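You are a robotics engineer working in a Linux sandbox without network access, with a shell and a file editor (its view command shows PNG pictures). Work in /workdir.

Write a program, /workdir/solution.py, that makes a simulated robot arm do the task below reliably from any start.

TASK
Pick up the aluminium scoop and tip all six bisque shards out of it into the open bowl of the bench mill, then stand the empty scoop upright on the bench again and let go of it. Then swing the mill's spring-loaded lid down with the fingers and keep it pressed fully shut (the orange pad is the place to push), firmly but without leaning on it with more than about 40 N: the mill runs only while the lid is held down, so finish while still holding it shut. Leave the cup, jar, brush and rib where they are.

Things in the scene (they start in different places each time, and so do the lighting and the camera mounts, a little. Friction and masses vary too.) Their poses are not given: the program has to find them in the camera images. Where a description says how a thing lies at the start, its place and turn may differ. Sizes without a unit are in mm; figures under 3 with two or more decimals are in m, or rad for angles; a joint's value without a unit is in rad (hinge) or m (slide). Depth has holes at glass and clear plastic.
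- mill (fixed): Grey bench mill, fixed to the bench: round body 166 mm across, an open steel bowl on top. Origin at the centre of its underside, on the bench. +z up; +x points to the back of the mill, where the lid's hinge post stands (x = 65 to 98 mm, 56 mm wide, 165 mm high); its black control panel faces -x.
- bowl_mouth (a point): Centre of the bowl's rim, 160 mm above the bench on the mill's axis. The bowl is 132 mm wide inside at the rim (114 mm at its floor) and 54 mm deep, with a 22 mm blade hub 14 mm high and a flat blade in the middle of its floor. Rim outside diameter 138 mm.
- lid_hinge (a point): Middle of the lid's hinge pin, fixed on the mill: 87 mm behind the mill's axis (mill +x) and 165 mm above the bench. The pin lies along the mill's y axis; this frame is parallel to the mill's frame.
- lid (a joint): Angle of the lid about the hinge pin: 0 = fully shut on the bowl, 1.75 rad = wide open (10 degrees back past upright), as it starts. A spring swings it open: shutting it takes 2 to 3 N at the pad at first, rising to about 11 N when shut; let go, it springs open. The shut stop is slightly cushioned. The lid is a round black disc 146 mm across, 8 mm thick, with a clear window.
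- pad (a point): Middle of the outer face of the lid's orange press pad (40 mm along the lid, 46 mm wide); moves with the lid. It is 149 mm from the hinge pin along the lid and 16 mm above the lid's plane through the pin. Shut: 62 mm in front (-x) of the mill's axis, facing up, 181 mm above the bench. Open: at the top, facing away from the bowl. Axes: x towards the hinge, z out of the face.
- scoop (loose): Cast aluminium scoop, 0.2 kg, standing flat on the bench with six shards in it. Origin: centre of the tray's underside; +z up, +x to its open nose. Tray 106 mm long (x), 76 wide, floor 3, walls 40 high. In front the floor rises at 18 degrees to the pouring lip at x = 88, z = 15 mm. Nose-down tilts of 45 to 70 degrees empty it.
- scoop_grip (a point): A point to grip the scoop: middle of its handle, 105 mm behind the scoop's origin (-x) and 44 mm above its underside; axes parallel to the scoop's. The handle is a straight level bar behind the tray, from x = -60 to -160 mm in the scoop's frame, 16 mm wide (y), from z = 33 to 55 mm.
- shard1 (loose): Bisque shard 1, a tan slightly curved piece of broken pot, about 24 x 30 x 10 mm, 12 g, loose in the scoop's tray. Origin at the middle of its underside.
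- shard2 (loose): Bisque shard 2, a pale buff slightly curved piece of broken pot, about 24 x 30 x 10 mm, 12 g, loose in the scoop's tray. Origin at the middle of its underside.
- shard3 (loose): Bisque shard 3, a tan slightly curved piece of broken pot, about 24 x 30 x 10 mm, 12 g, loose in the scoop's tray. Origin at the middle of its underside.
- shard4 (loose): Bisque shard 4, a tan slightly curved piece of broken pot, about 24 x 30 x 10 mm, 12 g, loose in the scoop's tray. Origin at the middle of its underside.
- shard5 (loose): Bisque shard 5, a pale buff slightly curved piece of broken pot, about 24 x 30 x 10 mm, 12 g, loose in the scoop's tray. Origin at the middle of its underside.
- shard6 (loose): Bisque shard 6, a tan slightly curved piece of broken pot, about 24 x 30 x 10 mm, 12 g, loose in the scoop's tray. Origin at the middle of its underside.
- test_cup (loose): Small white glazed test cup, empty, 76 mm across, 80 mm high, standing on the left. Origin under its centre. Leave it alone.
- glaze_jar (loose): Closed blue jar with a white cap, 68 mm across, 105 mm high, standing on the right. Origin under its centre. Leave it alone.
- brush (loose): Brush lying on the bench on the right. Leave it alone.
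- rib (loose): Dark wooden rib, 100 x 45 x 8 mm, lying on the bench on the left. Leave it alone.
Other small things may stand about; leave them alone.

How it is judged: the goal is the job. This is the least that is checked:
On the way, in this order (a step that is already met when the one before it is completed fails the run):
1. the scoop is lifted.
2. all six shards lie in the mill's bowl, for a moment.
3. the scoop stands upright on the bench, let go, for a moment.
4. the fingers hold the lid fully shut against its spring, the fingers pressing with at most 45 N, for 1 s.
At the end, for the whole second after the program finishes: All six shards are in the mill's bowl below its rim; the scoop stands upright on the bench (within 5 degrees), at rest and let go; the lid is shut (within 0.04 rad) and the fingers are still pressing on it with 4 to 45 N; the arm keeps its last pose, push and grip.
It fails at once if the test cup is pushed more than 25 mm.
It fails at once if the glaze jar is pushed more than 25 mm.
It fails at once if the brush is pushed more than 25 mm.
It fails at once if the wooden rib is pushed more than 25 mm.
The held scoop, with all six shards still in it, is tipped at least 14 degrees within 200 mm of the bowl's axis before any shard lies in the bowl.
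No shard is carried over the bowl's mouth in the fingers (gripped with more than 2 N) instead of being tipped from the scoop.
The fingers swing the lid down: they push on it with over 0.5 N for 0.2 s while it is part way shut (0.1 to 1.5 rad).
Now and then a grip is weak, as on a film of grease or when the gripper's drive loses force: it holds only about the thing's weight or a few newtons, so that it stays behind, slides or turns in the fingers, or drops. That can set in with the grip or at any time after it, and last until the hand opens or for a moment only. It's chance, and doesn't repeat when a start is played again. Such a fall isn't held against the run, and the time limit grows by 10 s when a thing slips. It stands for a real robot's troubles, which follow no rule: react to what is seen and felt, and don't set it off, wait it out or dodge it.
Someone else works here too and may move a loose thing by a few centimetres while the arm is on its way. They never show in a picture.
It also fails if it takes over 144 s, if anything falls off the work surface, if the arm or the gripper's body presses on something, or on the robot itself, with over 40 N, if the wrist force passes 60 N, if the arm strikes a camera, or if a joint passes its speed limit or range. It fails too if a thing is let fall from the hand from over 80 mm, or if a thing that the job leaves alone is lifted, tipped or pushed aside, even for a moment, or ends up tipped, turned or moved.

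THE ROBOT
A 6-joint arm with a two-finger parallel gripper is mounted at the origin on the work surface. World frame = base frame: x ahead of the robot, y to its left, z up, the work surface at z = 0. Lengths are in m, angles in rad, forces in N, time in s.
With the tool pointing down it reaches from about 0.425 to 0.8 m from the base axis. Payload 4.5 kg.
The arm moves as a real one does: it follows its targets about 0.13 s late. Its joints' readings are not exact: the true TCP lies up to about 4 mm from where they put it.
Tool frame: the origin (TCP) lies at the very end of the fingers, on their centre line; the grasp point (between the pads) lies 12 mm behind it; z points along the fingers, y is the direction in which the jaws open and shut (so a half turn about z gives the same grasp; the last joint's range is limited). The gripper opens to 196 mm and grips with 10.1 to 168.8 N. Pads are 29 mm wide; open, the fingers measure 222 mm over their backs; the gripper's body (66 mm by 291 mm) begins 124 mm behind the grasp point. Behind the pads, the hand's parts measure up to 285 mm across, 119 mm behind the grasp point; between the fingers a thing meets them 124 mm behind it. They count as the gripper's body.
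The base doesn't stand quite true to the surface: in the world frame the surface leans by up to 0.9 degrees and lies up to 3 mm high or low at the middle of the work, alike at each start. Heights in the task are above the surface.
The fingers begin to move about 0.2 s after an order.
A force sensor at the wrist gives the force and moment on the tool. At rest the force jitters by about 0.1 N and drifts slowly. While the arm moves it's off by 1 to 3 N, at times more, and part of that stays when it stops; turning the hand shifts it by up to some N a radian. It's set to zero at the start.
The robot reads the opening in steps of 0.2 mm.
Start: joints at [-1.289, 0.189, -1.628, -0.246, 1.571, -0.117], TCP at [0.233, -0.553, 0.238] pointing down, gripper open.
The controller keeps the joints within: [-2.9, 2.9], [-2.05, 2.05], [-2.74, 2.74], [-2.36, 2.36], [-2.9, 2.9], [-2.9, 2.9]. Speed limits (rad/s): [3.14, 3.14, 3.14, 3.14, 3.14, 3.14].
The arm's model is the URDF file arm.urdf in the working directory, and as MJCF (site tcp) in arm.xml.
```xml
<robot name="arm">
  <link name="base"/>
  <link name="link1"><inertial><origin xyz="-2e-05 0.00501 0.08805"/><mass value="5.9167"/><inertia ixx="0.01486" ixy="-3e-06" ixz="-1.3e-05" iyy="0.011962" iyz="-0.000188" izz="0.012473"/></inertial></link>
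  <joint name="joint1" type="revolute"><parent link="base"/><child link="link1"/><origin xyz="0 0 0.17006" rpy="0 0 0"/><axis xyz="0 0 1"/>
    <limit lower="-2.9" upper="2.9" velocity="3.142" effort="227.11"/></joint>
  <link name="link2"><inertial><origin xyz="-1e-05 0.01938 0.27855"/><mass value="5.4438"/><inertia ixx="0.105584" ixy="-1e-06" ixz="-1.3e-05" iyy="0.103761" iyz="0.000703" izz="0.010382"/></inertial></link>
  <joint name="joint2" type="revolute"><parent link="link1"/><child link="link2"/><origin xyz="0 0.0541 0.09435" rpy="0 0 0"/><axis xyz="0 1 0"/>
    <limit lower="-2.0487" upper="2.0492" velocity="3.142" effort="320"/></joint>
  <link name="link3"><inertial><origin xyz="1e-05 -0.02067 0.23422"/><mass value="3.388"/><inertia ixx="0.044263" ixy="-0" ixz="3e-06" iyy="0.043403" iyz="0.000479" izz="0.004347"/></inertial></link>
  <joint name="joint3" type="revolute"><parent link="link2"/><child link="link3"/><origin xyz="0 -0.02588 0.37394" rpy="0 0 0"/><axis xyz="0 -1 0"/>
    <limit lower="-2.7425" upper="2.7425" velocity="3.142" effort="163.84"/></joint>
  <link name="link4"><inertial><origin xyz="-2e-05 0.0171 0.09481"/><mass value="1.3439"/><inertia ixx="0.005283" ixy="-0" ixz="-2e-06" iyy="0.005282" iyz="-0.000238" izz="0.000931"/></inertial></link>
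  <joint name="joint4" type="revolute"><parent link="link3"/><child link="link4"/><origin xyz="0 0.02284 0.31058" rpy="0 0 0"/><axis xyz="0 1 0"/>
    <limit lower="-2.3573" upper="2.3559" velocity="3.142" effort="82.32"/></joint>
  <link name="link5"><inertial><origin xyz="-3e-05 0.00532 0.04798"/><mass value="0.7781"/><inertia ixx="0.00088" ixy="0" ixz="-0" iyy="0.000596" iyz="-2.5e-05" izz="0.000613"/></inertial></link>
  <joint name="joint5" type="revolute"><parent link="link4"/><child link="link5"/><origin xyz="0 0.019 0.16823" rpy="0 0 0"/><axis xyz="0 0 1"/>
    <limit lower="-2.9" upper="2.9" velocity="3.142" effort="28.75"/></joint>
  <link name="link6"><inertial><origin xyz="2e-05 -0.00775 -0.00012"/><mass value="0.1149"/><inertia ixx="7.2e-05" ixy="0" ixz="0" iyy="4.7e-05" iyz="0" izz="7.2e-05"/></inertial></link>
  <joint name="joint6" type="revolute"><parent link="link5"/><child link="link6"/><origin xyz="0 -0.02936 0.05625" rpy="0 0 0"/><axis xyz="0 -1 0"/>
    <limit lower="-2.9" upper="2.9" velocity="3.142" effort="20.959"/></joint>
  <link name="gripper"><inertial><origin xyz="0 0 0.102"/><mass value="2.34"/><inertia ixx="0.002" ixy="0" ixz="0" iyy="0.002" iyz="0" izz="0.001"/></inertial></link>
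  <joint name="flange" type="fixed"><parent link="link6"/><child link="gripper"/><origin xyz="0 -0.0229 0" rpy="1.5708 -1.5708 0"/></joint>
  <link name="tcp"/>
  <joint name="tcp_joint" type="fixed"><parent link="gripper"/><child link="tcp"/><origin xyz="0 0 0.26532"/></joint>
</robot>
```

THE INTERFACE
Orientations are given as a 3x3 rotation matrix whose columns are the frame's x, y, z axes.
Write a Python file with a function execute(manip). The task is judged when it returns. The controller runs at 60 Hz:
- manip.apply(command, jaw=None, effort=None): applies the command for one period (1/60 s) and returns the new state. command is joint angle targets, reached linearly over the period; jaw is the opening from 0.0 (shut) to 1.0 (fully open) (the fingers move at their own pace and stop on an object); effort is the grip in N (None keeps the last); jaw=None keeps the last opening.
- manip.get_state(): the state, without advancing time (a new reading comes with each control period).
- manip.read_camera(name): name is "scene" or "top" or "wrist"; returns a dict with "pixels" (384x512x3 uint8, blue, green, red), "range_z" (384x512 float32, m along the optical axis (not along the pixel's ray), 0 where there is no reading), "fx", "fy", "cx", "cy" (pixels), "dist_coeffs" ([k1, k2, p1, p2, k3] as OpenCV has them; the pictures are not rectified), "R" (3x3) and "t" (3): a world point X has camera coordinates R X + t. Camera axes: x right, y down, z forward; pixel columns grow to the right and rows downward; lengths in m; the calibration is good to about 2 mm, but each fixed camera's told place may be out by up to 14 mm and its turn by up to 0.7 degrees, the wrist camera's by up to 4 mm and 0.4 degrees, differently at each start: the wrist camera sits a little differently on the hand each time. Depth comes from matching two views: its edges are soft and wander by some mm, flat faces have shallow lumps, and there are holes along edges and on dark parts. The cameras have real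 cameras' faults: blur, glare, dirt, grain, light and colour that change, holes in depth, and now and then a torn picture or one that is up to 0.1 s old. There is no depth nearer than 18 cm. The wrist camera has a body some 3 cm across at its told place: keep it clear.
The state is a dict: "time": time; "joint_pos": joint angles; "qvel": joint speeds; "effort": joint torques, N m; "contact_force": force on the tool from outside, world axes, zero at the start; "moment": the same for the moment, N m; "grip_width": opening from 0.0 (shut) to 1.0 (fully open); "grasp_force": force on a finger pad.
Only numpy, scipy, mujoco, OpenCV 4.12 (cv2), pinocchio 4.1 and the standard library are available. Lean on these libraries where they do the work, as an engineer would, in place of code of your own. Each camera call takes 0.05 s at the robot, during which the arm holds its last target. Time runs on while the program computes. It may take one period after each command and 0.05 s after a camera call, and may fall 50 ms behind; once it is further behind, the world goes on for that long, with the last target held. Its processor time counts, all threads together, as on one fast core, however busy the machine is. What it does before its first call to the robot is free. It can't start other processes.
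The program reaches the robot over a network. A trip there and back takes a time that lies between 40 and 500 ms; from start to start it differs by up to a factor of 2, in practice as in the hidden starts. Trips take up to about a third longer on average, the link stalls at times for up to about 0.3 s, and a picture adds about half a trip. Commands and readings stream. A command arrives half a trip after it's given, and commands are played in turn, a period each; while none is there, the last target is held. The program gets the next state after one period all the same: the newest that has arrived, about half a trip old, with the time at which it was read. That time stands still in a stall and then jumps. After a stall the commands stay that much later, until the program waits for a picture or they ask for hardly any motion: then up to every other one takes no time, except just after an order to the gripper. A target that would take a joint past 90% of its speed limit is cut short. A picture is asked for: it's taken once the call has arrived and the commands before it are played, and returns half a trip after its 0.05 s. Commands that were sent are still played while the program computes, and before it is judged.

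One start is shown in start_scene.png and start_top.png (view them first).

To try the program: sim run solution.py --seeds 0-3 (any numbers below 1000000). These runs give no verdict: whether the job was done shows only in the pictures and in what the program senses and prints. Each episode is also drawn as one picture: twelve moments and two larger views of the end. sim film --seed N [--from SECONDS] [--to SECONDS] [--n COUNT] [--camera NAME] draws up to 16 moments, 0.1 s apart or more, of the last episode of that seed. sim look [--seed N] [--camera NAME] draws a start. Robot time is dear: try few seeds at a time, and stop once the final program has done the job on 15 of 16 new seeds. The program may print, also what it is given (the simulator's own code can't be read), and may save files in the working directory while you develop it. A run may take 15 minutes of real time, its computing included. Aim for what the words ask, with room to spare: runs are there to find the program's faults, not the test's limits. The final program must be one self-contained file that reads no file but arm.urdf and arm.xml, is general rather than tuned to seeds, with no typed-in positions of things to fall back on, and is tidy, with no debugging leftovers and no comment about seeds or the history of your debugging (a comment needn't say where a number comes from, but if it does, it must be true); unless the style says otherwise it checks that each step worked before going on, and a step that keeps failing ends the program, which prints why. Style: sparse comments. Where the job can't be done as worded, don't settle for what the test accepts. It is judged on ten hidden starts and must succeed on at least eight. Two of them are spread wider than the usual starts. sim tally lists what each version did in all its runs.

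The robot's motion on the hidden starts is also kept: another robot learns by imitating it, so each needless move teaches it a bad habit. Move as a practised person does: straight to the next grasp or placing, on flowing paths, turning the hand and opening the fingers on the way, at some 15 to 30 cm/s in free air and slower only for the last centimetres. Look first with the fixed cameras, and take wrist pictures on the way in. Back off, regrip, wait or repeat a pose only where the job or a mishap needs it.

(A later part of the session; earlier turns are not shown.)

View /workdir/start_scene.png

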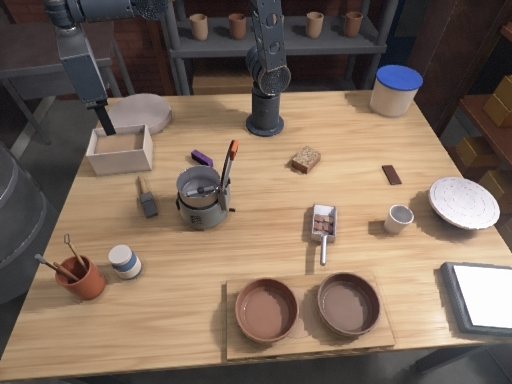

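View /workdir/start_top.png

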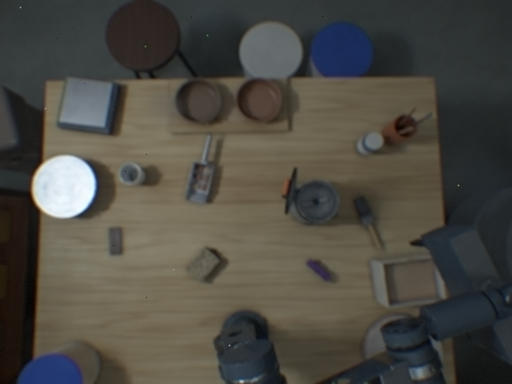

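```bash
cd /workdir && cp solution.py sol_dev.py && grep -n '# DEV' solution.py; cat mock.py | grep -n lambda; wc -l solution.py
```

```bash
cd /workdir && sed -n 1,560p solution.py
```

```bash
cd /workdir && sed -n 561,1200p solution.py
```

```text
452:    print("scoop", misfit, count, len(points), len(handle), T[:2, 3], np.degrees(yaw_of(T)))  # DEV
466:        print("held", turn, count, len(near), len(points), (np.linalg.inv(hand) @ T)[:3, 3], pitch_of(T))  # DEV
490:    print("mill", misfit, count, len(points), T[:2, 3], np.degrees(yaw_of(T)))  # DEV
499:    print("offset", count, len(points), hand[:3, 3] - T[:3, 3])  # DEV
511:    print("wrist offset", count, len(points), -T[:3, 3])  # DEV
826:        print("grip", grip[:3, 3], grip[0, 2], opening, "mill", self.mill[:3, 3])  # DEV
833:        print("width", width, robot.state["time"])  # DEV
854:                print("hold", angle_between(before, held), slide, robot.state["grasp_force"], robot.state["time"])  # DEV
876:        if moment is not None: MOM.append(moment)  # DEV
907:        print("heading", np.degrees(best[1]), least)  # DEV
1003:        print("strays", self.loaded, places)  # DEV
1019:            print("strays", robot.state["time"], places)  # DEV
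1039:        print("shard", width, opening, self.touch_height)  # DEV
1077:        print("missing", missing, self.strays(view), self.mill[:3, 3])  # DEV
1107:            print("press", robot.force, push, gap, robot.delay, robot.state["time"])  # DEV
1117:MOM = []  # DEV
1127:    print("moment", np.percentile(MOM, [0, 5, 50, 100]))  # DEV
25:    Robot.look=Robot.look_with_wrist=lambda s,c=None:(s.offsets.setdefault('top',np.zeros(3)),V())[1]
26:    Robot.load_moment=lambda s:None
27:    S.find_mill=lambda v,n=None:mill.copy();S.find_scoop=lambda v,n=None:sc.copy();S.find_held_scoop=lambda v,h,b:b
28:    S.loose_points=lambda *a:None;S.boxes_round=lambda p:list(boxes);Job.strays=lambda s,v:[];S.bowl_contents=lambda v,mm:(setattr(m,'lid',1),1)[1]
29:    log=[];S.print=lambda *a:log.append(a)
1127 solution.py
```

```text
"""Tip the shards from the scoop into the bench mill, stand the scoop down and hold the lid shut."""
from collections import deque, namedtuple
from itertools import product

import cv2
import mujoco
import numpy as np
from scipy.interpolate import BSpline
from scipy.ndimage import gaussian_filter1d
from scipy.optimize import least_squares
from scipy.spatial.transform import Rotation, Slerp

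DT = 1 / 60
JAW_SPAN = 0.196
JOINT_LIMITS = np.array([2.9, 2.05, 2.74, 2.36, 2.9, 2.9]) - 0.05
SPEED, TURN_SPEED, JOINT_SPEED = 0.28, 1.1, 1.6
CLEARANCE = 0.03
WORK_CENTRE, WORK_HALF_SIZE = np.array([0.55, 0.0]), (0.3, 0.55)
ALL_YAWS = np.radians(np.arange(0, 360, 8))

BOWL_FLOOR, RIM_HEIGHT = 0.106, 0.160
HINGE = np.array([0.087, 0.0, 0.165])
LID_OPEN = 1.75
LIP = np.array([0.088, 0.0, 0.015])
RAMP_FOOT = np.array([0.053, 0.0, 0.0])
HANDLE_HEIGHT, HANDLE_TOP, HANDLE_WIDTH = 0.044, 0.055, 0.016
HANDLE_IN_HAND = np.array([0, 0, -0.03])
FULL_BOWL, SHARD_VOLUME = 74e-6, 8e-6   # as seen from above, good to about half a shard

GRIP_FORCE, LIGHT_GRIP = 80.0, 25.0
HAND_MOMENT = 0.33          # kg m, hand and scoop about the force sensor
PRESS_STIFFNESS = 20e3      # N/m, arm against a hard stop
POUR_TILT = np.radians(64)
LID_LOOK_HEIGHT = 0.055


class Failure(Exception):
    """The job cannot go on."""


class Slip(Exception):
    """The scoop is not held as it should be."""


# ---------------------------------------------------------------- geometry

def pose(position=(0, 0, 0), yaw=0.0, pitch=0.0, roll=0.0):
    T = np.eye(4)
    T[:3, :3] = Rotation.from_euler("ZYX", [yaw, pitch, roll]).as_matrix()
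    T[:3, 3] = position
    return T


def yaw_of(T):
    return np.arctan2(T[1, 0], T[0, 0])


def pitch_of(T):
    return np.arctan2(-T[2, 0], T[2, 2])


def angle_between(A, B):
    return np.arccos(np.clip((np.trace(A[:3, :3].T @ B[:3, :3]) - 1) / 2, -1, 1))


def to_world(T, points):
    return np.asarray(points) @ T[:3, :3].T + T[:3, 3]


def to_local(T, points):
    return (np.asarray(points) - T[:3, 3]) @ T[:3, :3]


def raised(T, height):
    return pose((0, 0, height)) @ T


def hand_down(position, yaw):
    return pose(position, yaw, roll=np.pi)


def lid_frame(angle):
    """The lid in the mill's frame: origin on the hinge, the lid along -x, z out of its top."""
    return pose(HINGE, pitch=angle)


def handle_grip(along, lean):
    """The hand in the scoop's frame, the wrist camera over the handle's free end."""
    return pose((along, 0, HANDLE_HEIGHT), pitch=lean) @ hand_down(HANDLE_IN_HAND, np.pi)


def pour_poses(mill, heading):
    """Scoop poses that tip it nose down while the lip sinks to just above the bowl."""
    bowl = pose(mill[:3, 3] + (0, 0, RIM_HEIGHT), heading)
    return [bowl @ pose((0.008 * s - 0.03, 0, 0.006 + 0.069 * (1 - s) ** 2), pitch=0.15 + s * (POUR_TILT - 0.15))
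            @ pose(-LIP) for s in np.linspace(0, 1, 15)]


def lid_poses(mill, lean):
    """Hand poses whose leading fingertip edge follows the pad from behind the open lid to nearly shut."""
    poses = []
    for angle in np.linspace(LID_OPEN + 0.1 + 0.2 * lean, 0.01, 30):
        edge = to_world(lid_frame(angle), (-0.157, 0, 0.016))
        tilt = -lean * np.clip(angle - 0.7, 0, 1)
        poses.append(mill @ pose(edge, pitch=tilt) @ hand_down((0.013, 0, 0), -np.pi / 2))
    return poses


def standing_poses(spot, pitch):
    """Scoop poses that rock it from nose down to flat without the lip leaving its place."""
    poses = []
    for angle in np.linspace(pitch, 0, 10):
        T = pose((LIP[0], 0, 0), pitch=angle) @ pose(-LIP)
        poses.append(spot @ raised(T, -to_world(T, [LIP, RAMP_FOOT])[:, 2].min()))
    return poses


# ---------------------------------------------------------------- kinematics and planning

class Kinematics:
    def __init__(self):
        self.model = mujoco.MjModel.from_xml_path("arm.xml")
        self.data = mujoco.MjData(self.model)

    def forward(self, q):
        self.data.qpos[:] = q
        mujoco.mj_kinematics(self.model, self.data)
        T = np.eye(4)
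        T[:3, :3] = self.data.site_xmat[0].reshape(3, 3)
        T[:3, 3] = self.data.site_xpos[0]
        return T

    def jacobian(self):
        """At the joint angles last given to forward()."""
        jac = np.zeros((6, 6))
        mujoco.mj_comPos(self.model, self.data)
        mujoco.mj_jacSite(self.model, self.data, jac[:3], jac[3:], 0)
        return jac

    def inverse(self, T, q):
        """Joint angles for the pose T, elbow up and near q, or None."""
        quat, error = np.zeros(4), np.zeros(6)
        for _ in range(14):
            now = self.forward(q)
            error[:3] = T[:3, 3] - now[:3, 3]
            mujoco.mju_mat2Quat(quat, (T[:3, :3] @ now[:3, :3].T).ravel())
            mujoco.mju_quat2Vel(error[3:], quat, 1.0)
            if error @ error < 1e-10:
                usable = np.all(np.abs(q) < JOINT_LIMITS) and q[2] < -0.35 and np.sin(q[4]) > 0.2
                return q if usable else None
            jac = self.jacobian()
            step = np.linalg.solve(jac.T @ jac + 1e-6 * np.eye(6), jac.T @ error)
            q = q + step * min(1.0, 0.5 / np.abs(step).max())
        return None

    def track(self, poses, q):
        path = []
        for T in poses:
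            q = self.inverse(T, q)
            if q is None:
                return None
            path.append(q)
        return np.array(path)


KIN = Kinematics()


class Obstacles:
    """Distance from the arm, and from the scoop if it is held, to the things on the bench."""
    RANGE = 0.05

    def __init__(self, mill, boxes, opening, held=None):
        spec = mujoco.MjSpec.from_file("arm.xml")
        kinds = mujoco.mjtGeom
        box, cylinder, capsule = kinds.mjGEOM_BOX, kinds.mjGEOM_CYLINDER, kinds.mjGEOM_CAPSULE

        def add(body, kind, T, size):
            spec.body(body).add_geom(type=kind, pos=T[:3, 3], size=size,
                                     quat=Rotation.from_matrix(T[:3, :3]).as_quat(scalar_first=True))

        tcp, lid = pose(spec.site("tcp").pos), mill @ lid_frame(LID_OPEN)
        add("link3", capsule, pose((0, -0.02, 0.155)), (0.047, 0.155, 0))
        add("link4", capsule, pose((0, 0.02, 0.112)), (0.038, 0.112, 0))
        add("link4", cylinder, pose((0, -0.042, 0), roll=np.pi / 2), (0.05, 0.08, 0))
        add("gripper", box, tcp @ pose((0, 0, -0.198)), (0.033, 0.146, 0.068))
        add("gripper", box, tcp @ pose((0.073, 0.018, -0.245)), (0.02, 0.02, 0.02))
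        for y in (-opening / 2 - 0.0065, opening / 2 + 0.0065):
            add("gripper", box, tcp @ pose((0, y, -0.065)), (0.0145, 0.0065, 0.065))
        if held is not None:
            add("gripper", box, tcp @ held @ pose((0.016, 0, 0.02)), (0.072, 0.038, 0.02))
            add("gripper", box, tcp @ held @ pose((-0.11, 0, HANDLE_HEIGHT)), (0.05, 0.008, 0.011))

        add("world", cylinder, pose((0, 0, 0.16)), (0.08, 0.16, 0))
        add("world", kinds.mjGEOM_PLANE, pose(), (1, 1, 1))
        add("world", cylinder, mill @ pose((0, 0, 0.055)), (0.083, 0.055, 0))
        add("world", cylinder, mill @ pose((0, 0, 0.08)), (0.069, 0.08, 0))
        add("world", box, mill @ pose((0.0815, 0, 0.086)), (0.0165, 0.028, 0.086))
        add("world", cylinder, lid @ pose((-0.087, 0, 0.002)), (0.073, 0.006, 0))
        add("world", box, lid @ pose((-0.149, 0, 0.008)), (0.02, 0.023, 0.008))
        for T, size in boxes:
            add("world", box, T, size)
        self.model = spec.compile()
        self.data = mujoco.MjData(self.model)
        fixed = self.model.geom_bodyid == 0
        self.pairs = np.array(list(product(np.flatnonzero(~fixed), np.flatnonzero(fixed))))
        self.reach = self.model.geom_rbound[self.pairs].sum(1) + self.RANGE
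        self.with_bench = self.model.geom_type[self.pairs[:, 1]] == kinds.mjGEOM_PLANE

    def distance(self, q, bench=True):
        # Boxes with exactly parallel faces can come out at distance 0; a nudge tells them from a touch.
        return self._least(q, bench) or self._least(q + 3e-4, bench)

    def _least(self, q, bench):
        self.data.qpos[:] = q
        mujoco.mj_kinematics(self.model, self.data)
        centres = self.data.geom_xpos[self.pairs]
        near = np.linalg.norm(centres[:, 0] - centres[:, 1], axis=1) < self.reach
        near[self.with_bench] = bench
        return min((mujoco.mj_geomDistance(self.model, self.data, a, b, self.RANGE, None)
                    for a, b in self.pairs[near].tolist()), default=self.RANGE)

    def room(self, path):
        """Least distance along a path that is meant to come close to the bench."""
        return min(self.distance(q, bench=False) for q in path)


def reachable(solution):
    if solution is None:
        raise Failure("a needed pose is out of the arm's reach")
    return solution


def line(start, goal):
    s = np.linspace(0, 1, 8)
    poses = start + s[:, None, None] * (goal - start)
    poses[:, :3, :3] = Slerp([0, 1], Rotation.from_matrix([start[:3, :3], goal[:3, :3]]))(s).as_matrix()
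    return poses


def straight(q, goal):
    return reachable(KIN.track(line(KIN.forward(q), goal), q))


def arch_curves(p0, p1, leave, arrive, s):
    """Smooth curves from p0 to p1 with various lifts and sideways bulges, the shortest first."""
    up = np.array([0, 0, 1.0])
    a, b = p0 + leave * up, p1 + arrive * up
    side = np.cross(up, b - a)
    side /= np.linalg.norm(side) + 1e-9
    lifts, controls = (0, 0.04, 0.08, 0.13, 0.18, 0.24, 0.32), []
    for h0, h1, bulge, inset in product(lifts, lifts, (0, -0.07, 0.07, -0.14, 0.14, -0.2), (0.25, 0.0)):
        out = bulge * side
        c, d = a + inset * (b - a) + h0 * up, b + inset * (a - b) + h1 * up
        controls.append([p0, a if leave else a + 0.3 * (c - a), c + 2 * inset * out, (2 * c + d) / 3 + out,
                         (c + 2 * d) / 3 + out, d + 2 * inset * out, b if arrive else b + 0.3 * (d - b), p1])
    curves = BSpline.design_matrix(s, np.r_[[0] * 4, 0.2, 0.4, 0.6, 0.8, [1] * 4], 3).toarray() @ np.array(controls)
    length, bending = (np.linalg.norm(np.diff(curves, n, axis=1), axis=2).sum(1) for n in (1, 2))
    return curves[np.argsort(length + 0.5 * bending)]


def arch(q0, q1, obstacles, leave=0.0, arrive=0.0, not_over=None, tight=True):
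    """Shortest clear path from q0 to q1 that starts and ends with the given upright stretches."""
    T0, T1 = KIN.forward(q0), KIN.forward(q1)
    s = np.linspace(0, 1, 49)
    curves = arch_curves(T0[:3, 3], T1[:3, 3], leave, arrive, s)
    if not_over is not None:
        curves = curves[np.linalg.norm(curves[:, :, :2] - not_over[:2, 3], axis=2).min(1) > 0.09]
    blend = np.interp(s, (0.1 * bool(leave), 1 - 0.1 * bool(arrive)), (0, 1))
    blend = blend * blend * (3 - 2 * blend)
    guesses = q0 + blend[:, None] * (q1 - q0)
    poses = np.tile(np.eye(4), (len(s), 1, 1))
    poses[:, :3, :3] = Slerp([0, 1], Rotation.from_matrix([T0[:3, :3], T1[:3, :3]]))(blend).as_matrix()
    rooms = np.array([[obstacles.distance(q0)], [obstacles.distance(q1)]]) - 0.004
    order = list(range(len(s)))
    for wanted, curve in product((CLEARANCE, 0.016, 0.007) if tight else (CLEARANCE,), curves):
        poses[:, :3, 3] = curve
        # Near its ends the path cannot have much more room than the ends themselves.
        away = np.linalg.norm(curve - curve[[0, -1], None], axis=2)
        need = np.minimum(rooms + 0.5 * away, np.maximum(rooms, 0) + 0.12 * away).min(0)
        path = guesses.copy()
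        for i in order:
            q = KIN.inverse(poses[i], guesses[i])
            if q is None or obstacles.distance(q) < min(wanted, need[i]):
                order.insert(0, order.pop(order.index(i)))
                break
            path[i] = q
        else:
            return path
    raise Failure("there is no clear path for the arm")


Leg = namedtuple("Leg", "path pace jaw effort", defaults=(1.0, None, None))


def timed(legs):
    """One flowing joint trajectory through the legs, a row per period, and the row at which each begins."""
    path, times, starts = [legs[0].path[0]], [0.0], []
    for leg in legs:
        starts.append(round((times[-1] + 0.2) / DT) if starts else 0)
        for q in leg.path[1:]:
            A, B = KIN.forward(path[-1]), KIN.forward(q)
            step = max(np.linalg.norm(B[:3, 3] - A[:3, 3]) / SPEED, angle_between(A, B) / TURN_SPEED,
                       np.abs(q - path[-1]).max() / JOINT_SPEED)
            times.append(times[-1] + step / leg.pace + 1e-6)
            path.append(q)
    t = np.arange(-0.2, times[-1] + 0.2 + DT, DT)
    rows = np.column_stack([np.interp(t, times, joint) for joint in np.transpose(path)])
    return gaussian_filter1d(rows, 0.08 / DT, axis=0, mode="nearest", radius=12), starts


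# ---------------------------------------------------------------- perception

def point_cloud(picture):
    """The world point of every pixel, and which pixels have one."""
    depth = picture["range_z"]
    K = np.array([[picture["fx"], 0, picture["cx"]], [0, picture["fy"], picture["cy"]], [0, 0, 1]])
    pixels = np.indices(depth.shape, np.float32)[::-1].reshape(2, -1).T.copy()
    rays = cv2.undistortPoints(pixels[:, None], K, np.asarray(picture["dist_coeffs"], float))[:, 0]
    local = np.column_stack([rays, np.ones(len(rays))]) * depth.reshape(-1, 1)
    return ((local - picture["t"]) @ np.asarray(picture["R"])).reshape(*depth.shape, 3), depth > 0


class View:
    """Points in the world, and their relief: the same with heights above the bench they show."""

    def __init__(self, points):
        self.points = P = points
        flat = P[(P[:, 0] > 0) & (np.hypot(P[:, 0], P[:, 1]) < 0.85) & (np.abs(P[:, 2]) < 0.04)][::11]
        self.plane = np.zeros(3)
        if len(flat) > 200:
            A = np.column_stack([flat[:, :2], np.ones(len(flat))])
            self.plane[2] = np.percentile(flat[:, 2], 35)
            for tolerance in (0.012, 0.008, 0.005, 0.004, 0.003):
                near = np.abs(flat[:, 2] - A @ self.plane) < tolerance
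                self.plane = np.linalg.lstsq(A[near], flat[near, 2], rcond=None)[0]
        self.relief = np.column_stack([P[:, :2], P[:, 2] - self.bench(P[:, :2])])

    def bench(self, xy):
        return xy @ self.plane[:2] + self.plane[2]

    def on_bench(self, T):
        return raised(T, self.bench(T[:2, 3]) - T[2, 3])


def within(points, T, low, high):
    local = to_local(T, points)
    return points[np.all((local > low) & (local < high), axis=1)]


def height_map(points, corner, shape, cell):
    """Highest point in each cell, -1 where there is none."""
    index = np.rint((points[:, :2] - corner) / cell).astype(int)
    inside = np.all((index >= 0) & (index < shape), axis=1)
    heights = np.full(shape, -1, np.float32)
    np.maximum.at(heights, tuple(index[inside].T), points[inside, 2].astype(np.float32))
    return heights


def search(points, template, centre, half_size, yaws, cap):
    """Slide and turn a height template over the points; returns the best pose and its misfit."""
    cell, n = 0.005, 36
    steps = np.rint(np.array(half_size) / cell).astype(int) + n
    corner = centre - steps * cell
    heights = height_map(points[points[:, 2] < 0.2], corner, tuple(2 * steps + 1), cell)
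    seen, heights = (heights > -1).astype(np.float32), np.clip(heights, 0, cap)
    x, y = np.mgrid[-n:n + 1, -n:n + 1] * cell

    def correlate(image, kernel):
        return cv2.matchTemplate(image, kernel.astype(np.float32), cv2.TM_CCORR)

    found = []
    for yaw in yaws:
        model, mask = template(np.cos(yaw) * x + np.sin(yaw) * y, np.cos(yaw) * y - np.sin(yaw) * x)
        model = cv2.GaussianBlur(model, (0, 0), 0.7) * mask
        energy = correlate(seen, model ** 2) + 0.1 * np.sum(model ** 2)
        misfit = 1 + (correlate(heights ** 2, mask) - 2 * correlate(heights, model)) / energy
        best = np.unravel_index(misfit.argmin(), misfit.shape)
        found.append((misfit[best], yaw, *(corner + (np.array(best) + n) * cell)))
    misfit, yaw, x, y = min(found)
    return pose((x, y, 0), yaw), misfit


def scoop_template(x, y):
    y = np.abs(y)
    tray = np.where((y > 0.031) | (x < -0.049), 0.033, 0.012) * ((x > -0.058) & (x < 0.088) & (y < 0.04))
    heights = np.where((x > -0.162) & (x < -0.053) & (y < 0.0105), 0.05, tray)
    return heights, (x > -0.177) & (x < 0.1) & (y < np.where(x > -0.07, 0.055, 0.035))


def mill_template(x, y):
    r = np.hypot(x, y)
    return np.where(r < 0.055, 0.11, 0.14) * (r < 0.072), (r < 0.072) | ((r > 0.095) & (r < 0.115))


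def box_distance(p, centre, half, rounding=0.0):
    d = np.abs(p - centre) - half + rounding
    return np.linalg.norm(np.maximum(d, 0), axis=1) + np.minimum(d.max(1), 0) - rounding


def scoop_distance(p):
    mirrored = np.column_stack([p[:, 0], np.abs(p[:, 1]), p[:, 2]])
    floor = p - np.outer(np.maximum(p[:, 0] - RAMP_FOOT[0], 0), (0, 0, 0.35))
    return np.min([box_distance(p, (-0.105, 0, HANDLE_HEIGHT), (0.055, 0.008, 0.011), 0.006),
                   box_distance(p, (-0.0535, 0, 0.02), (0.002, 0.038, 0.02)),
                   box_distance(mirrored, (0.01, 0.0365, 0.02), (0.065, 0.0015, 0.02)),
                   box_distance(floor, (0.016, 0, 0.0015), (0.072, 0.038, 0.0015))], axis=0)


def mill_distance(p):
    wall = np.hypot(p[:, 0], p[:, 1]) - np.interp(p[:, 2], (BOWL_FLOOR, RIM_HEIGHT), (0.059, 0.0675))
    lid = to_local(lid_frame(LID_OPEN), p)
    disc = np.hypot(np.maximum(np.hypot(lid[:, 0] + 0.087, lid[:, 1]) - 0.073, 0), lid[:, 2])
    pad = box_distance(lid, (-0.149, 0, 0.01), (0.02, 0.023, 0.006))
    return np.where(p[:, 2] < 0.17, wall, np.minimum(np.maximum(disc - 0.003, 0), pad))


def hand_distance(p):
    return box_distance(p, (0, 0, -0.198), (0.033, 0.1455, 0.0675))


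def fit(points, distance, T, free):
    """Refine T in its free coordinates (0-5: x, y, z, yaw, pitch, roll); also gives the inlier count."""
    local = to_local(T, points)
    if len(local) < 20:
        return T, 0
    sample = local[::len(local) // 1000 + 1]

    def step(values):
        v = np.zeros(6)
        v[list(free)] = values
        return pose(v[:3], *v[3:] * 10)

    values = np.zeros(len(free))
    for width in (0.006, 0.002):
        values = least_squares(lambda v: distance(to_local(step(v), sample)), values,
                               loss="cauchy", f_scale=width, x_scale=0.01, max_nfev=20, ftol=1e-4).x
    return T @ step(values), np.count_nonzero(np.abs(distance(to_local(step(values), local))) < 0.004)


def find_scoop(view, near=None):
    """Pose of the scoop standing upright on the bench, or None."""
    if near is None:
        T, misfit = search(view.relief, scoop_template, WORK_CENTRE, WORK_HALF_SIZE, ALL_YAWS, 0.08)
    else:
        yaws = yaw_of(near) + np.radians(np.arange(-36, 37, 6))
        T, misfit = search(view.relief, scoop_template, near[:2, 3], (0.09, 0.09), yaws, 0.08)
    points = within(view.relief, T, (-0.175, -0.05, 0.022), (0.07, 0.05, 0.065))
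    points = points[scoop_distance(to_local(T, points)) < 0.012]
    T, count = fit(points, scoop_distance, T, (0, 1, 3))
    handle = within(points, T, (-0.165, -0.012, 0.04), (-0.07, 0.012, 0.06))
    print("scoop", misfit, count, len(points), len(handle), T[:2, 3], np.degrees(yaw_of(T)))  # DEV
    good = misfit < 0.7 and count > max(40, 0.7 * len(points)) and len(handle) > 25
    return view.on_bench(T) if good else None


def find_held_scoop(view, hand, held):
    """Pose of the scoop in the hand's frame, starting from where it was, or None."""
    points = within(view.points[view.relief[:, 2] > 0.005], hand, (-0.12, -0.045, -0.1), (0.11, 0.045, 0.2))
    pivot = pose((to_local(held, HANDLE_IN_HAND)[0], 0, HANDLE_HEIGHT))
    best, most = None, 300
    for turn in (0, 0.25, 0.5, 0.8, 1.1, 1.4, -0.25):
        T = hand @ held @ pivot @ pose(pitch=turn) @ np.linalg.inv(pivot)
        near = points[scoop_distance(to_local(T, points)) < 0.025]
        T, count = fit(near, scoop_distance, T, (0, 1, 2, 4))
        print("held", turn, count, len(near), len(points), (np.linalg.inv(hand) @ T)[:3, 3], pitch_of(T))  # DEV
        if count > most:
            best, most = np.linalg.inv(hand) @ T, count
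            best[1, 3] = 0
        if turn == 0 and count > 500 and count > 0.8 * len(near):
            break
    return best


def find_mill(view, near=None):
    """Pose of the mill with its lid open, or None."""
    area = (WORK_CENTRE, WORK_HALF_SIZE) if near is None else (near[:2, 3], (0.04, 0.04))
    T, misfit = search(view.relief, mill_template, *area, [0.0], 0.2)
    points = within(view.relief, T, (-0.16, -0.16, 0.125), (0.16, 0.16, 0.34))
    radius = np.linalg.norm(points[:, :2] - T[:2, 3], axis=1)
    lid = points[(points[:, 2] > 0.24) & (radius < 0.15)]
    if misfit > 0.4 or len(lid) < 30:
        return None
    x, y = np.median(lid[:, :2], axis=0) - T[:2, 3]
    T = pose(T[:3, 3], np.arctan2(y, x))
    local = to_local(T, points)
    bowl = (points[:, 2] < 0.165) & (radius < 0.08) & (local[:, 0] < 0.05)
    points = points[bowl | ((points[:, 2] > 0.2) & (mill_distance(local) < 0.025))]
    T, count = fit(points, mill_distance, T, (0, 1, 3))
    print("mill", misfit, count, len(points), T[:2, 3], np.degrees(yaw_of(T)))  # DEV
    return view.on_bench(T) if count > max(100, 0.5 * len(points)) else None


def camera_offset(points, hand):
    """Shift that brings a fixed camera's points onto the gripper's body at its known pose."""
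    points = within(points, hand, (-0.065, -0.18, -0.3), (0.065, 0.18, -0.2))
    points = points[np.abs(to_local(hand, points)[:, 1]) > 0.06]
    T, count = fit(points, hand_distance, hand, (0, 1, 2))
    print("offset", count, len(points), hand[:3, 3] - T[:3, 3])  # DEV
    return hand[:3, 3] - T[:3, 3] if count > 300 else np.zeros(3)


def wrist_offset(points, opening):
    """Shift that brings the wrist camera's points, given in the hand's frame, onto the open fingers."""
    def distance(p):
        mirrored = np.column_stack([p[:, 0], np.abs(p[:, 1]), p[:, 2]])
        return box_distance(mirrored, (0, opening / 2 + 0.0065, -0.05), (0.0145, 0.0065, 0.05))

    points = points[(distance(points) < 0.008) & (points[:, 2] > -0.04) & (points[:, 2] < -0.008)]
    T, count = fit(points, distance, np.eye(4), (0, 1))
    print("wrist offset", count, len(points), -T[:3, 3])  # DEV
    return -T[:3, 3] if count > 300 and np.linalg.norm(T[:3, 3]) < 0.007 else np.zeros(3)


def scoop_box(scoop):
    return scoop @ pose((-0.036, 0, 0.028)), (0.124, 0.038, 0.028)


def loose_points(view, known, margin):
    """Points standing on the bench within the arm's reach that belong to none of the known boxes."""
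    P = view.relief
    radius = np.hypot(P[:, 0], P[:, 1])
    P = P[(radius > 0.3) & (radius < 1.0) & (P[:, 0] > 0.1) & (P[:, 2] > 0.005) & (P[:, 2] < 0.23)]
    for T, half in known:
        P = P[box_distance(to_local(T, P), 0, half) > margin]
    return P


def boxes_round(points):
    """An upright box round each cluster of points."""
    cell, corner = 0.006, np.array([0.0, -1.0])
    heights = height_map(points, corner, (168, 335), cell)
    solid = cv2.morphologyEx((heights > 0).astype(np.uint8), cv2.MORPH_OPEN, np.ones((3, 3), np.uint8))
    count, labels = cv2.connectedComponents(solid, connectivity=4)
    boxes = []
    for label in range(1, count):
        inside = labels == label
        (x, y), size, angle = cv2.minAreaRect((corner + np.argwhere(inside) * cell).astype(np.float32))
        top = np.percentile(heights[inside], 97)
        boxes.append((pose((x, y, top / 2), np.radians(angle)), (*(np.array(size) + cell) / 2, top / 2)))
    return boxes


def bowl_contents(view, mill):
    """Volume that stands above the bowl's floor, the blade included."""
    local = to_local(mill, view.points)
    local = local[(np.hypot(local[:, 0], local[:, 1]) < 0.058) & (local[:, 2] < 0.17)]
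    heights = height_map(local, np.array([-0.06, -0.06]), (41, 41), 0.003)
    return np.maximum(heights[heights > 0.09] - BOWL_FLOOR, 0).mean() * np.pi * 0.0587 ** 2


def tray_has_shards(view, scoop):
    local = to_local(scoop, within(view.points, scoop, (-0.044, -0.027, -0.01), (0.08, 0.027, 0.05)))
    return np.count_nonzero(scoop_distance(local) > 0.005) > 0.03 * len(local)


def shard_grasps(view, box, yaw):
    """Hand poses on the bench and openings that would pinch part of a heap of shards, the best first."""
    T, half = box
    standing = within(view.relief, T, (-0.12, -0.12, 0.005 - half[2]), (0.12, 0.12, 0.08))
```

```text
    heap = standing[box_distance(to_local(T, standing), 0, half) < 0.004]
    grasps = []
    for turn in np.radians(np.arange(-90, 90, 15)):
        frame = pose((*T[:2, 3], 0), yaw + turn)
        x, y, _ = to_local(frame, heap).T
        for middle in (x.mean(), x.min() + 0.014, x.max() - 0.014):
            band = np.abs(x - middle) < 0.018
            low, high = y[band].min(), y[band].max()
            centre = frame @ pose((middle, (low + high) / 2, 0))
            gap = np.abs(to_local(centre, standing)[:, :2]) - (0, (high - low) / 2)
            in_the_way = np.count_nonzero((gap[:, 0] < 0.018) & (gap[:, 1] > 0.002) & (gap[:, 1] < 0.026))
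            cost = high - low + 3 * abs(x[band].mean() - middle) + 0.004 * abs(turn) + 0.001 * in_the_way
            grasps.append((cost, view.on_bench(centre) @ hand_down((0, 0, 0), 0), high - low + 0.016))
    return [grasp[1:] for grasp in sorted(grasps, key=lambda grasp: grasp[0])]


# ---------------------------------------------------------------- the robot

class Robot:
    def __init__(self, manip):
        self.manip = manip
        self.state = manip.get_state()
        self.q = np.array(self.state["joint_pos"])
        self.delay = 0.6        # from giving a command to reading its effect
        self.effort = 0.0
        self.slackened = False  # the pads' force has dipped since this was last cleared
        self.offsets = {}
        self.felt = deque(maxlen=16)

    @property
    def hand(self):
        return KIN.forward(self.q)

    @property
    def opening(self):
        return self.state["grip_width"] * JAW_SPAN

    @property
    def force(self):
        return np.asarray(self.state["contact_force"])

    @property
    def weak(self):
        return self.state["grasp_force"] < self.effort / 2

    def send(self, q, jaw=None, effort=None):
        self.q = q
        self.effort = effort or self.effort
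        self.state = self.manip.apply(q, jaw=None if jaw is None else jaw / JAW_SPAN, effort=effort)
        self.slackened |= self.weak

    def wait(self, seconds, jaw=None, effort=None):
        self.send(self.q, jaw, effort)
        for _ in range(round(seconds / DT) - 1):
            self.send(self.q)

    def move(self, *legs, alarm=None):
        """Follow the legs without stopping between them; brakes and returns False if the alarm goes."""
        rows, starts = timed(legs)
        orders = {start: (leg.jaw, leg.effort) for start, leg in zip(starts, legs)}
        lags = []
        self.felt.clear()
        for i, q in enumerate(rows):
            self.send(q, *orders.get(i, ()))
            if i > 70:
                lags.append(np.abs(rows[i - 70:i] - self.state["joint_pos"]).sum(1)[::-1].argmin() + 1)
            if alarm and alarm():
                for k in np.minimum(i + np.cumsum(np.linspace(1, 0, 12)), len(rows) - 1):
                    self.send(np.array([np.interp(k, np.arange(len(rows)), joint) for joint in rows.T]))
                return False
        if len(lags) > 30:
            self.delay = max(np.median(lags) * DT, 0.3)
        return True

    def look(self, camera, recalibrate=False):
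        """A fixed camera's view, its place corrected by where it shows the gripper."""
        points, valid = point_cloud(self.manip.read_camera(camera))
        if recalibrate or camera not in self.offsets:
            offset = self.offsets.get(camera, np.zeros(3))
            self.offsets[camera] = offset + camera_offset(points[valid] + offset, self.hand)
        return View(points[valid] + self.offsets[camera])

    def look_with_wrist(self):
        """The wrist camera's view without the fingers, its place corrected by where it first shows them."""
        self.wait(0.12)
        points, valid = point_cloud(self.manip.read_camera("wrist"))
        points = to_local(self.hand, points)
        if "wrist" not in self.offsets:
            self.wait(DT)
            self.offsets["wrist"] = wrist_offset(points[valid], self.opening)
        points += self.offsets["wrist"]
        fingers = valid & (np.abs(points[..., 0]) < 0.02) & (points[..., 2] < 0.004)
        valid &= cv2.dilate(fingers.astype(np.uint8), np.ones((7, 7), np.uint8)) == 0
        return View(to_world(self.hand, points[valid]))

    def await_grip(self):
        """Wait for the closing fingers to stop; returns the width of what they grip."""
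        before, widths = self.opening, deque(maxlen=4)
        for _ in range(round(2.5 / DT)):
            self.send(self.q)
            widths.append(self.opening)
            if self.opening < 0.002 or (self.opening < before - 0.003 and np.ptp(widths) < 0.001
                                        and self.state["grasp_force"] > 5):
                break
        return self.opening

    def load_moment(self):
        """Nose-down moment of the held scoop over the last quarter second; None if it cannot be told."""
        if self.felt and self.felt[-1][0] == self.state["time"]:
            return None
        T = KIN.forward(self.state["joint_pos"])
        twist = KIN.jacobian() @ self.state["qvel"]
        velocity = twist[:3] - np.cross(twist[3:], 0.14 * T[:3, 2])
        moment = T[:3, 1] @ self.state["moment"] + HAND_MOMENT * 9.81 * T[2, 0]
        self.felt.append((self.state["time"], velocity, moment))
        times, velocities, moments = zip(*self.felt)
        if len(times) < self.felt.maxlen or times[-1] - times[0] > 0.35 or T[2, 2] > -0.95 or T[2, 3] < 0.04:
            return None
        acceleration = (velocities[-1] - velocities[0]) / (times[-1] - times[0])
        return np.mean(moments) + 0.9 * HAND_MOMENT * T[:3, 0] @ acceleration

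    def creep_to_stop(self, travel, hard):
        """Sink until a hard stop is felt, so slowly that the late readings cost under a millimetre."""
        start, depth, stale = self.hand, 0.0, 0
        # Pushing down bends the wrist outwards; slanting towards the base keeps the push upright.
        direction = np.array([*-0.5 * start[:2, 3] / np.linalg.norm(start[:2, 3]), -1])
        pushes = deque(maxlen=15)
        settled = self.state["time"] + self.delay + 0.35
        while depth < travel:
            then = self.state["time"]
            depth += 0.0009 / self.delay * DT * (stale < 3)
            self.send(reachable(KIN.inverse(pose(depth * direction) @ start, self.q)))
            stale = stale + 1 if self.state["time"] == then else 0
            pushes.append(self.force[2])
            if pushes[-1] > hard or (self.state["time"] > settled and pushes[-1] > min(pushes) + 2):
                return True
        return False


# ---------------------------------------------------------------- the job

class Job:
    def __init__(self, manip):
        self.robot = Robot(manip)
        self.parked = self.robot.q
        self.mill = self.scoop = self.camera = None
        self.boxes = []
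        self.grip = None            # the hand in the scoop's frame as it was gripped
        self.held = None            # the scoop in the hand's frame while it is held
        self.loaded = True          # shards are thought to be in the scoop
        self.touch_height = None    # where the fingertips meet the bench, from its seen height

    def run(self):
        self.survey()
        searched = False
        for _ in range(7):
            if self.loaded:
                try:
                    self.pour(self.pick_up())
                except Slip as slip:
                    print(f"Recovering: {slip}")
                    self.recover()
            elif self.bowl_is_full(searched):
                return self.shut_lid()
            elif searched:
                raise Failure("shards are missing from the bowl and cannot be found")
            else:
                searched = not self.gather()
        raise Failure("the shards keep failing to reach the bowl")

    def obstacles(self, opening, extra=()):
        return Obstacles(self.mill, [*self.boxes, *extra], opening, self.held)

    def big_things(self):
        mill = self.mill @ pose((0.025, 0, 0.17)), (0.11, 0.083, 0.17)
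        hand = self.robot.hand @ pose((0, 0, -0.2)), (0.06, 0.16, 0.22)
        return [mill, hand, scoop_box(self.scoop)]

    def travel(self, goal, opening, extra=(), **shape):
        """Go to a pose with the hand not holding the scoop, rising out of wherever the fingers are."""
        robot, legs = self.robot, []
        q = robot.q
        if robot.hand[2, 3] < 0.07:
            legs.append(Leg(straight(q, raised(robot.hand, 0.075 - robot.hand[2, 3])), 0.7))
            q, shape["leave"] = legs[0].path[-1], 0.03
        obstacles = self.obstacles(max(opening, robot.opening), extra)
        path = arch(q, reachable(KIN.inverse(goal, q)), obstacles, **shape)
        robot.move(*legs, Leg(path, jaw=opening, effort=LIGHT_GRIP))

    def survey(self):
        for camera in ("top", "scene", "top"):
            view = self.robot.look(camera)
            self.mill, self.scoop = find_mill(view), find_scoop(view)
            if self.mill is not None and self.scoop is not None:
                self.boxes = boxes_round(loose_points(view, self.big_things(), 0.022))
                self.camera = camera
                return
        raise Failure("the mill or the scoop is not to be seen")

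    def refine_survey(self):
        """With the gripper now close to the work, correct the fixed camera's place by it."""
        before = self.robot.offsets[self.camera]
        self.robot.look(self.camera, recalibrate=True)
        shift = pose((*(self.robot.offsets[self.camera] - before)[:2], 0))
        self.mill, self.scoop = shift @ self.mill, shift @ self.scoop
        self.boxes = [(shift @ T, half) for T, half in self.boxes]

    def find_scoop_again(self):
        """Returns the view that shows it; the arm steps aside if it hides the scoop."""
        for step_aside, camera in ((False, "top"), (True, "top"), (False, "scene")):
            if step_aside:
                self.travel(KIN.forward(self.parked), 0.06)
            view = self.robot.look(camera)
            scoop = find_scoop(view)
            if scoop is not None:
                self.scoop = raised(scoop, self.scoop[2, 3] - scoop[2, 3])
                return view
        raise Failure("the scoop is not standing upright on the bench")

    def choose_grip(self):
        """Close to the tray, leaning back a little and with the fingers wide, as far as there is room."""
        obstacles = {opening: self.obstacles(opening) for opening in (0.11, 0.07, 0.045)}
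        options = []
        for along, lean in ((-0.085, -0.15), (-0.084, 0), (-0.105, 0), (-0.105, -0.15), (-0.09, -0.3),
                            (-0.118, 0), (-0.118, -0.3), (-0.1, 0.12)):
            grip = handle_grip(along, lean)
            path = KIN.track(line(raised(self.scoop @ grip, 0.2), self.scoop @ grip), self.robot.q)
            for opening in obstacles if path is not None else ():
                room = obstacles[opening].room(path[3:])
                if room > 0.022:
                    return grip, opening
                options.append((room, grip, opening))
        room, grip, opening = max(options, key=lambda option: option[0], default=(0, None, None))
        if room < 0.003:
            raise Failure("there is no room to grip the scoop's handle")
        return grip, opening

    def approach_scoop(self):
        """Go above the handle and find the scoop exactly."""
        robot = self.robot
        for _ in range(3):
            grip, opening = self.choose_grip()
            self.travel(raised(self.scoop @ grip, 0.11), opening, arrive=0.02)
            first_visit = "wrist" not in robot.offsets
            if first_visit:
                self.refine_survey()
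            view = robot.look_with_wrist()
            scoop = find_scoop(view, self.scoop)
            if scoop is None:
                self.find_scoop_again()
                continue
            error, self.scoop = scoop[:2, 3] - self.scoop[:2, 3], scoop
            if first_visit:
                # A scoop that nobody has moved shows what is left of the fixed camera's error.
                self.mill[:2, 3] += 0.8 * error * (np.linalg.norm(error) < 0.013)
                self.boxes += boxes_round(loose_points(view, self.big_things(), 0.022))
            self.mill[2, 3] = view.bench((self.mill[:2, 3] + 2 * scoop[:2, 3]) / 3)
            return
        raise Failure("the wrist camera does not find the scoop")

    def pick_up(self):
        """Grip the scoop and lift it just clear; returns the plan for pouring if it sits as planned."""
        self.approach_scoop()
        robot, scoop = self.robot, self.scoop
        grip, opening = self.choose_grip()
        print("grip", grip[:3, 3], grip[0, 2], opening, "mill", self.mill[:3, 3])  # DEV
        down = straight(robot.q, raised(scoop @ grip, 0.06))
        robot.move(Leg(down, 0.7, jaw=opening), Leg(straight(down[-1], scoop @ grip), 0.45))
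        robot.wait(0.1, jaw=0.0, effort=GRIP_FORCE)
        lift = straight(robot.q, raised(robot.hand, 0.03))
        plan = self.plan_pour(lift[-1], np.linalg.inv(grip))
        width = robot.await_grip()
        print("width", width, robot.state["time"])  # DEV
        if not 0.012 < width < 0.023:
            raise Slip("the fingers did not close on the handle")
        self.grip, self.held = grip, np.linalg.inv(grip)
        robot.move(Leg(lift, 0.55))
        self.check_hold(0.07, 0.025)
        return plan if np.allclose(self.grip @ self.held, np.eye(4)) else None

    def measure_hold(self):
        """Update how the scoop sits in the fingers; returns whether that has changed."""
        robot, before = self.robot, self.held
        for _ in range(2):
            view = robot.look_with_wrist()
            robot.wait(DT)
            if robot.opening < HANDLE_WIDTH / 2:
                self.held = None
                raise Slip("the scoop has left the fingers")
            held = find_held_scoop(view, robot.hand, before)
            if held is not None:
                robot.slackened = False
                slide = np.linalg.norm(to_local(before, HANDLE_IN_HAND) - to_local(held, HANDLE_IN_HAND))
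                print("hold", angle_between(before, held), slide, robot.state["grasp_force"], robot.state["time"])  # DEV
                if angle_between(before, held) > 0.025 or slide > 0.0045:
                    self.held = held
                return self.held is not before
        if robot.hand[2, 3] > 0.08 and robot.state["grasp_force"] > 2:
            raise Failure("the fingers grip something, but the scoop is not to be seen in them")
        self.held = None
        raise Slip("the scoop is not to be seen in the fingers")

    def check_hold(self, most_turn, least_depth):
        self.measure_hold()
        depth = HANDLE_TOP - to_local(self.held, (0, 0, 0))[2]
        if angle_between(np.linalg.inv(self.grip), self.held) > most_turn or depth < least_depth:
            raise Slip("the scoop has shifted in the fingers")
        if self.robot.weak:
            raise Slip("the grip is weak")

    def knock_or_drop(self):
        return self.robot.opening < HANDLE_WIDTH / 2 or np.linalg.norm(self.robot.force) > 15

    def carry_alarm(self):
        moment = self.robot.load_moment()
        if moment is not None: MOM.append(moment)  # DEV
        hanging = moment is not None and moment < (0.08 if self.loaded else 0.03)
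        return hanging or self.robot.slackened or self.knock_or_drop()

    def plan_pour(self, q, held):
        """The carry, and the heading to tip the scoop on, that are quickest and clear of the lid."""
        grip, start = np.linalg.inv(held), KIN.forward(q)
        loaded, bare = (Obstacles(self.mill, self.boxes, HANDLE_WIDTH, scoop) for scoop in (held, None))
        options = []
        for heading in yaw_of(self.mill) + np.radians(np.arange(-105, 106, 15)):
            poses = [T @ grip for T in pour_poses(self.mill, heading)[::2]]
            path = KIN.track(poses, q)
            room = -1 if path is None else min(loaded.room(path[:2]), bare.room(path))
            if room > 0.015:
                cost = 0.2 * np.abs(path[-1] - path[0]).sum() + 150 * max(CLEARANCE - room, 0)
                direct = max(np.linalg.norm(poses[0][:3, 3] - start[:3, 3]) / SPEED,
                             angle_between(poses[0], start) / TURN_SPEED)
                options.append((cost + direct, cost, heading, path[0]))
        best, least = None, np.inf
        for bound, cost, heading, goal in sorted(options, key=lambda option: option[0]):
            if bound + 0.8 > least:
                break
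            try:
                carry = arch(q, goal, loaded, leave=0.04, tight=best is None)
            except Failure:
                continue
            cost += len(timed([Leg(carry)])[0]) * DT - 0.4
            if cost < least:
                best, least = (carry, heading), cost
        if best is None:
            raise Failure("there is no clear way to tip the scoop over the bowl")
        print("heading", np.degrees(best[1]), least)  # DEV
        return best

    def pour(self, plan):
        """Carry the scoop to the bowl, tip it and take it back to its place."""
        robot = self.robot
        for attempt in range(3):
            carry, heading = plan or self.plan_pour(robot.q, self.held)
            if robot.move(Leg(carry, 0.9), alarm=self.carry_alarm):
                break
            print("Recovering: the scoop did not ride steadily")
            self.check_hold(0.35, 0.02)
            plan = None
        else:
            raise Slip("the scoop keeps shifting")
        way_back = [] if self.measure_hold() or attempt else [Leg(carry[::-1])]
        # Already at the bowl, a scoop that has sagged is better tipped from there than carried back full.
        tilt = pitch_of(robot.hand @ self.held)
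        poses = [T @ np.linalg.inv(self.held) for T in pour_poses(self.mill, heading) if pitch_of(T) > tilt + 0.03]
        tipping = KIN.track([robot.hand, *poses], robot.q)
        if tilt > 0.7 or tipping is None:
            raise Slip("the scoop has turned too far in the fingers")
        if not robot.move(Leg(tipping, 0.6), alarm=self.knock_or_drop):
            raise Slip("the scoop was knocked or dropped while tipping")
        robot.wait(0.45)
        self.loaded = False
        self.put_down(Leg(tipping[::-1]), *way_back)

    def put_down(self, *before):
        """Stand the scoop where it was taken from; one that hangs nose down is rocked flat on its lip."""
        robot = self.robot
        q = before[-1].path[-1] if before else robot.q
        sag = pitch_of(self.grip @ self.held)
        if sag < 0.1:
            poses = [self.scoop @ np.linalg.inv(self.held)]
        else:
            pivot = np.array([to_local(self.held, HANDLE_IN_HAND)[0], 0, HANDLE_HEIGHT])
            upright = self.scoop @ self.grip
            upright[:3, 3] = 0
            poses = [pose(to_world(T, pivot)) @ upright @ pose(-to_world(self.held, pivot))
                     for T in standing_poses(self.scoop, sag)]
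        legs = list(before)
        if np.linalg.norm(KIN.forward(q)[:3, 3] - poses[0][:3, 3]) > 0.05:
            above = reachable(KIN.inverse(raised(poses[0], 0.03), q))
            legs.append(Leg(arch(q, above, self.obstacles(HANDLE_WIDTH), leave=0.03, arrive=0.04)))
            q = above
        legs.append(Leg(straight(q, poses[0]), 0.3, effort=LIGHT_GRIP))
        if len(poses) > 1:
            legs.append(Leg(reachable(KIN.track(poses, legs[-1].path[-1])), 0.4, effort=10.1))
        if not robot.move(*legs, alarm=self.carry_alarm if before else self.knock_or_drop):
            raise Slip("the scoop slipped or was knocked on the way down")
        robot.wait(0.3, jaw=0.06)
        self.held = None
        scoop = find_scoop(robot.look_with_wrist(), self.scoop)
        if scoop is None:
            raise Slip("the scoop does not stand where it was put")
        self.scoop = scoop

    def recover(self):
        """Get the scoop standing on the bench with the hand empty, and any spilt shards back in it."""
        robot = self.robot
        airborne, spilt, standing = robot.hand[2, 3] > 0.08, False, False
        for _ in range(3):
            if self.held is not None:
                try:
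                    self.measure_hold()
                    spilt |= pitch_of(robot.hand @ self.held) > 0.5
                    self.put_down()
                    standing = True
                except Slip as slip:
                    print(f"Recovering: {slip}")
        if self.held is not None:
            raise Failure("the scoop could not be put down")
        if not standing:
            robot.wait(0.4, jaw=max(robot.opening + 0.02, 0.06))
        if self.loaded and airborne and (spilt or not standing):
            self.gather()
        elif not self.loaded and not standing:
            self.find_scoop_again()

    def strays(self, view):
        """Boxes round the low, small things that lie where nothing stood at the start."""
        return [(T, half) for T, half in boxes_round(loose_points(view, self.big_things(), 0.006))
                if 0.003 < half[2] < 0.018 and max(half[:2]) < 0.055 and np.linalg.norm(T[:2, 3]) < 0.82
                and all(box_distance(to_local(B, T[None, :3, 3]), 0, size)[0] > 0.012 for B, size in self.boxes)]

    def gather(self):
        """Put the shards that lie on the bench into the scoop; returns whether it then holds any."""
        robot = self.robot
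        self.travel(KIN.forward(self.parked), 0.06)
        places = [T[:2, 3] for T, _ in self.strays(self.find_scoop_again())]
        self.travel(self.scoop @ hand_down((0.02, 0, 0.16), np.pi), 0.06)
        view = robot.look_with_wrist()
        scoop = find_scoop(view, self.scoop)
        self.scoop = self.scoop if scoop is None else scoop
        self.loaded = tray_has_shards(view, self.scoop)
        print("strays", self.loaded, places)  # DEV
        for attempt in range(11):
            if not places:
                return self.loaded
            xy = places.pop(np.argmin([np.linalg.norm(place - robot.hand[:2, 3]) for place in places]))
            above = hand_down((*xy, 0.1), np.arctan2(xy[1], xy[0]))
            above = raised(above, 0.1 * (self.obstacles(0.06).distance(reachable(KIN.inverse(above, robot.q))) < 0.02))
            self.travel(above, 0.06, extra=[scoop_box(self.scoop)], leave=0.02)
            view = robot.look_with_wrist()
            heaps = sorted(self.strays(view), key=lambda box: np.linalg.norm(box[0][:2, 3] - xy))
            seen = view.points[::7, :2]
            places = [place for place in places if np.count_nonzero(np.linalg.norm(seen - place, axis=1) < 0.02) < 100]
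            if heaps and np.linalg.norm(heaps[0][0][:2, 3] - xy) < 0.05:
                if self.fetch_shard(view, heaps[0], attempt) and max(heaps[0][1][:2]) < 0.023:
                    heaps.pop(0)
            places += [T[:2, 3] for T, _ in heaps]
            print("strays", robot.state["time"], places)  # DEV
        raise Failure("the spilt shards could not all be picked up")

    def fetch_shard(self, view, heap, number):
        """Pinch a shard and lay it in the scoop's tray; returns whether that worked."""
        robot, tray = self.robot, [scoop_box(self.scoop)]
        for grasp, opening in shard_grasps(view, heap, np.arctan2(heap[0][1, 3], heap[0][0, 3])):
            path = KIN.track(line(raised(grasp, 0.06), grasp), robot.q)
            if path is not None and self.obstacles(opening, tray).room(path) > 0.003:
                break
        else:
            raise Failure("a spilt shard lies where the fingers cannot get at it")
        down = straight(path[0], raised(grasp, self.touch_height + 0.0015 if self.touch_height is not None else 0.006))
        robot.move(Leg(arch(robot.q, path[0], self.obstacles(opening, tray)), 0.8, jaw=opening), Leg(down, 0.4))
        if self.touch_height is None:
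            robot.creep_to_stop(0.012, hard=5)
            self.touch_height = robot.hand[2, 3] - grasp[2, 3] + 0.001
            robot.move(Leg(straight(robot.q, raised(grasp, self.touch_height + 0.0015))))
        robot.wait(0.1, jaw=0.0, effort=LIGHT_GRIP)
        width = robot.await_grip()
        print("shard", width, opening, self.touch_height)  # DEV
        if width < 0.005:
            robot.wait(0.3, jaw=opening)
            return False
        drop = pose(to_world(self.scoop, ((-0.022, 0.004, 0.026)[number % 3], 0, 0.046)))
        drop[:3, :3] = robot.hand[:3, :3]
        up = straight(robot.q, raised(robot.hand, 0.06))
        carry = arch(up[-1], reachable(KIN.inverse(raised(drop, 0.04), robot.q)), self.obstacles(width, tray),
                     leave=0.02, arrive=0.02, not_over=self.mill)
        robot.move(Leg(up, 0.7), Leg(carry), Leg(straight(carry[-1], drop), 0.5))
        kept = robot.opening > 0.005
        robot.wait(0.4, jaw=width + 0.012)
        self.loaded |= kept
        return kept

    def plan_lid(self):
        """The swing with an upright hand, or one leaning over the lid where that is out of reach."""
        for lean in (0, 0.2, 0.4):
            poses = lid_poses(self.mill, lean)
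            if KIN.track([raised(poses[0], LID_LOOK_HEIGHT + 0.01), *poses], self.robot.q) is not None:
                return poses
        raise Failure("the lid is out of the arm's reach")

    def look_at_mill(self):
        """Go above and behind the lid and find the mill exactly; returns the view."""
        self.travel(raised(self.plan_lid()[0], LID_LOOK_HEIGHT), 0.0, extra=[scoop_box(self.scoop)])
        for _ in range(3):
            view = self.robot.look_with_wrist()
            mill = find_mill(view, self.mill)
            if mill is not None:
                self.mill = mill
                return view
        raise Failure("the wrist camera does not find the mill")

    def bowl_is_full(self, searched):
        """Judged by the heap's volume and, where that leaves doubt, by a look for shards on the bench."""
        view = self.look_at_mill()
        missing = (FULL_BOWL - bowl_contents(view, self.mill)) / SHARD_VOLUME
        print("missing", missing, self.strays(view), self.mill[:3, 3])  # DEV
        if missing > 1.7:
            return False
        if missing < 0 or searched:
            return True
        return not self.strays(view) and (missing < 0.7 or not self.strays(self.robot.look("top")))

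    def shut_lid(self):
        robot = self.robot
        for _ in range(2):
            poses = self.plan_lid()
            down = straight(robot.q, poses[0])
            swing = reachable(KIN.track(poses, down[-1]))
            robot.move(Leg(down, 0.7), Leg(swing[:-2], 0.65), Leg(swing[-3:], 0.25))
            if robot.creep_to_stop(0.014, hard=18) and self.hold_shut():
                return
            print("Recovering: the lid did not come to its stop")
            if robot.force[2] > 5:
                robot.move(Leg(np.vstack([robot.q, swing[-2::-1]]), 0.6), Leg(down[::-1], 0.7))
            self.look_at_mill()
        raise Failure("the lid does not shut")

    def hold_shut(self):
        robot = self.robot
        trim = 0.0003
        for _ in range(5):
            robot.send(reachable(KIN.inverse(raised(robot.hand, trim), robot.q)))
            robot.wait(robot.delay + 0.3)
            push = np.linalg.norm(robot.force)
            gap = KIN.forward(robot.state["joint_pos"])[2, 3] - self.mill[2, 3] - HINGE[2] - 0.016
            print("press", robot.force, push, gap, robot.delay, robot.state["time"])  # DEV
            if gap > 0.008:
                return False
            if robot.force[2] > 17 and push < 33:
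                robot.wait(0.5)
                return True
            trim = (push - 25) / PRESS_STIFFNESS if push >= 33 else -0.0004
        return False


MOM = []  # DEV


def execute(manip):
    try:
        job = Job(manip)
        job.run()
        print(f"Done: the lid is held shut with {np.linalg.norm(job.robot.force):.0f} N.")
    except Failure as failure:
        print(f"Stopped: {failure}")
    print("moment", np.percentile(MOM, [0, 5, 50, 100]))  # DEV
```

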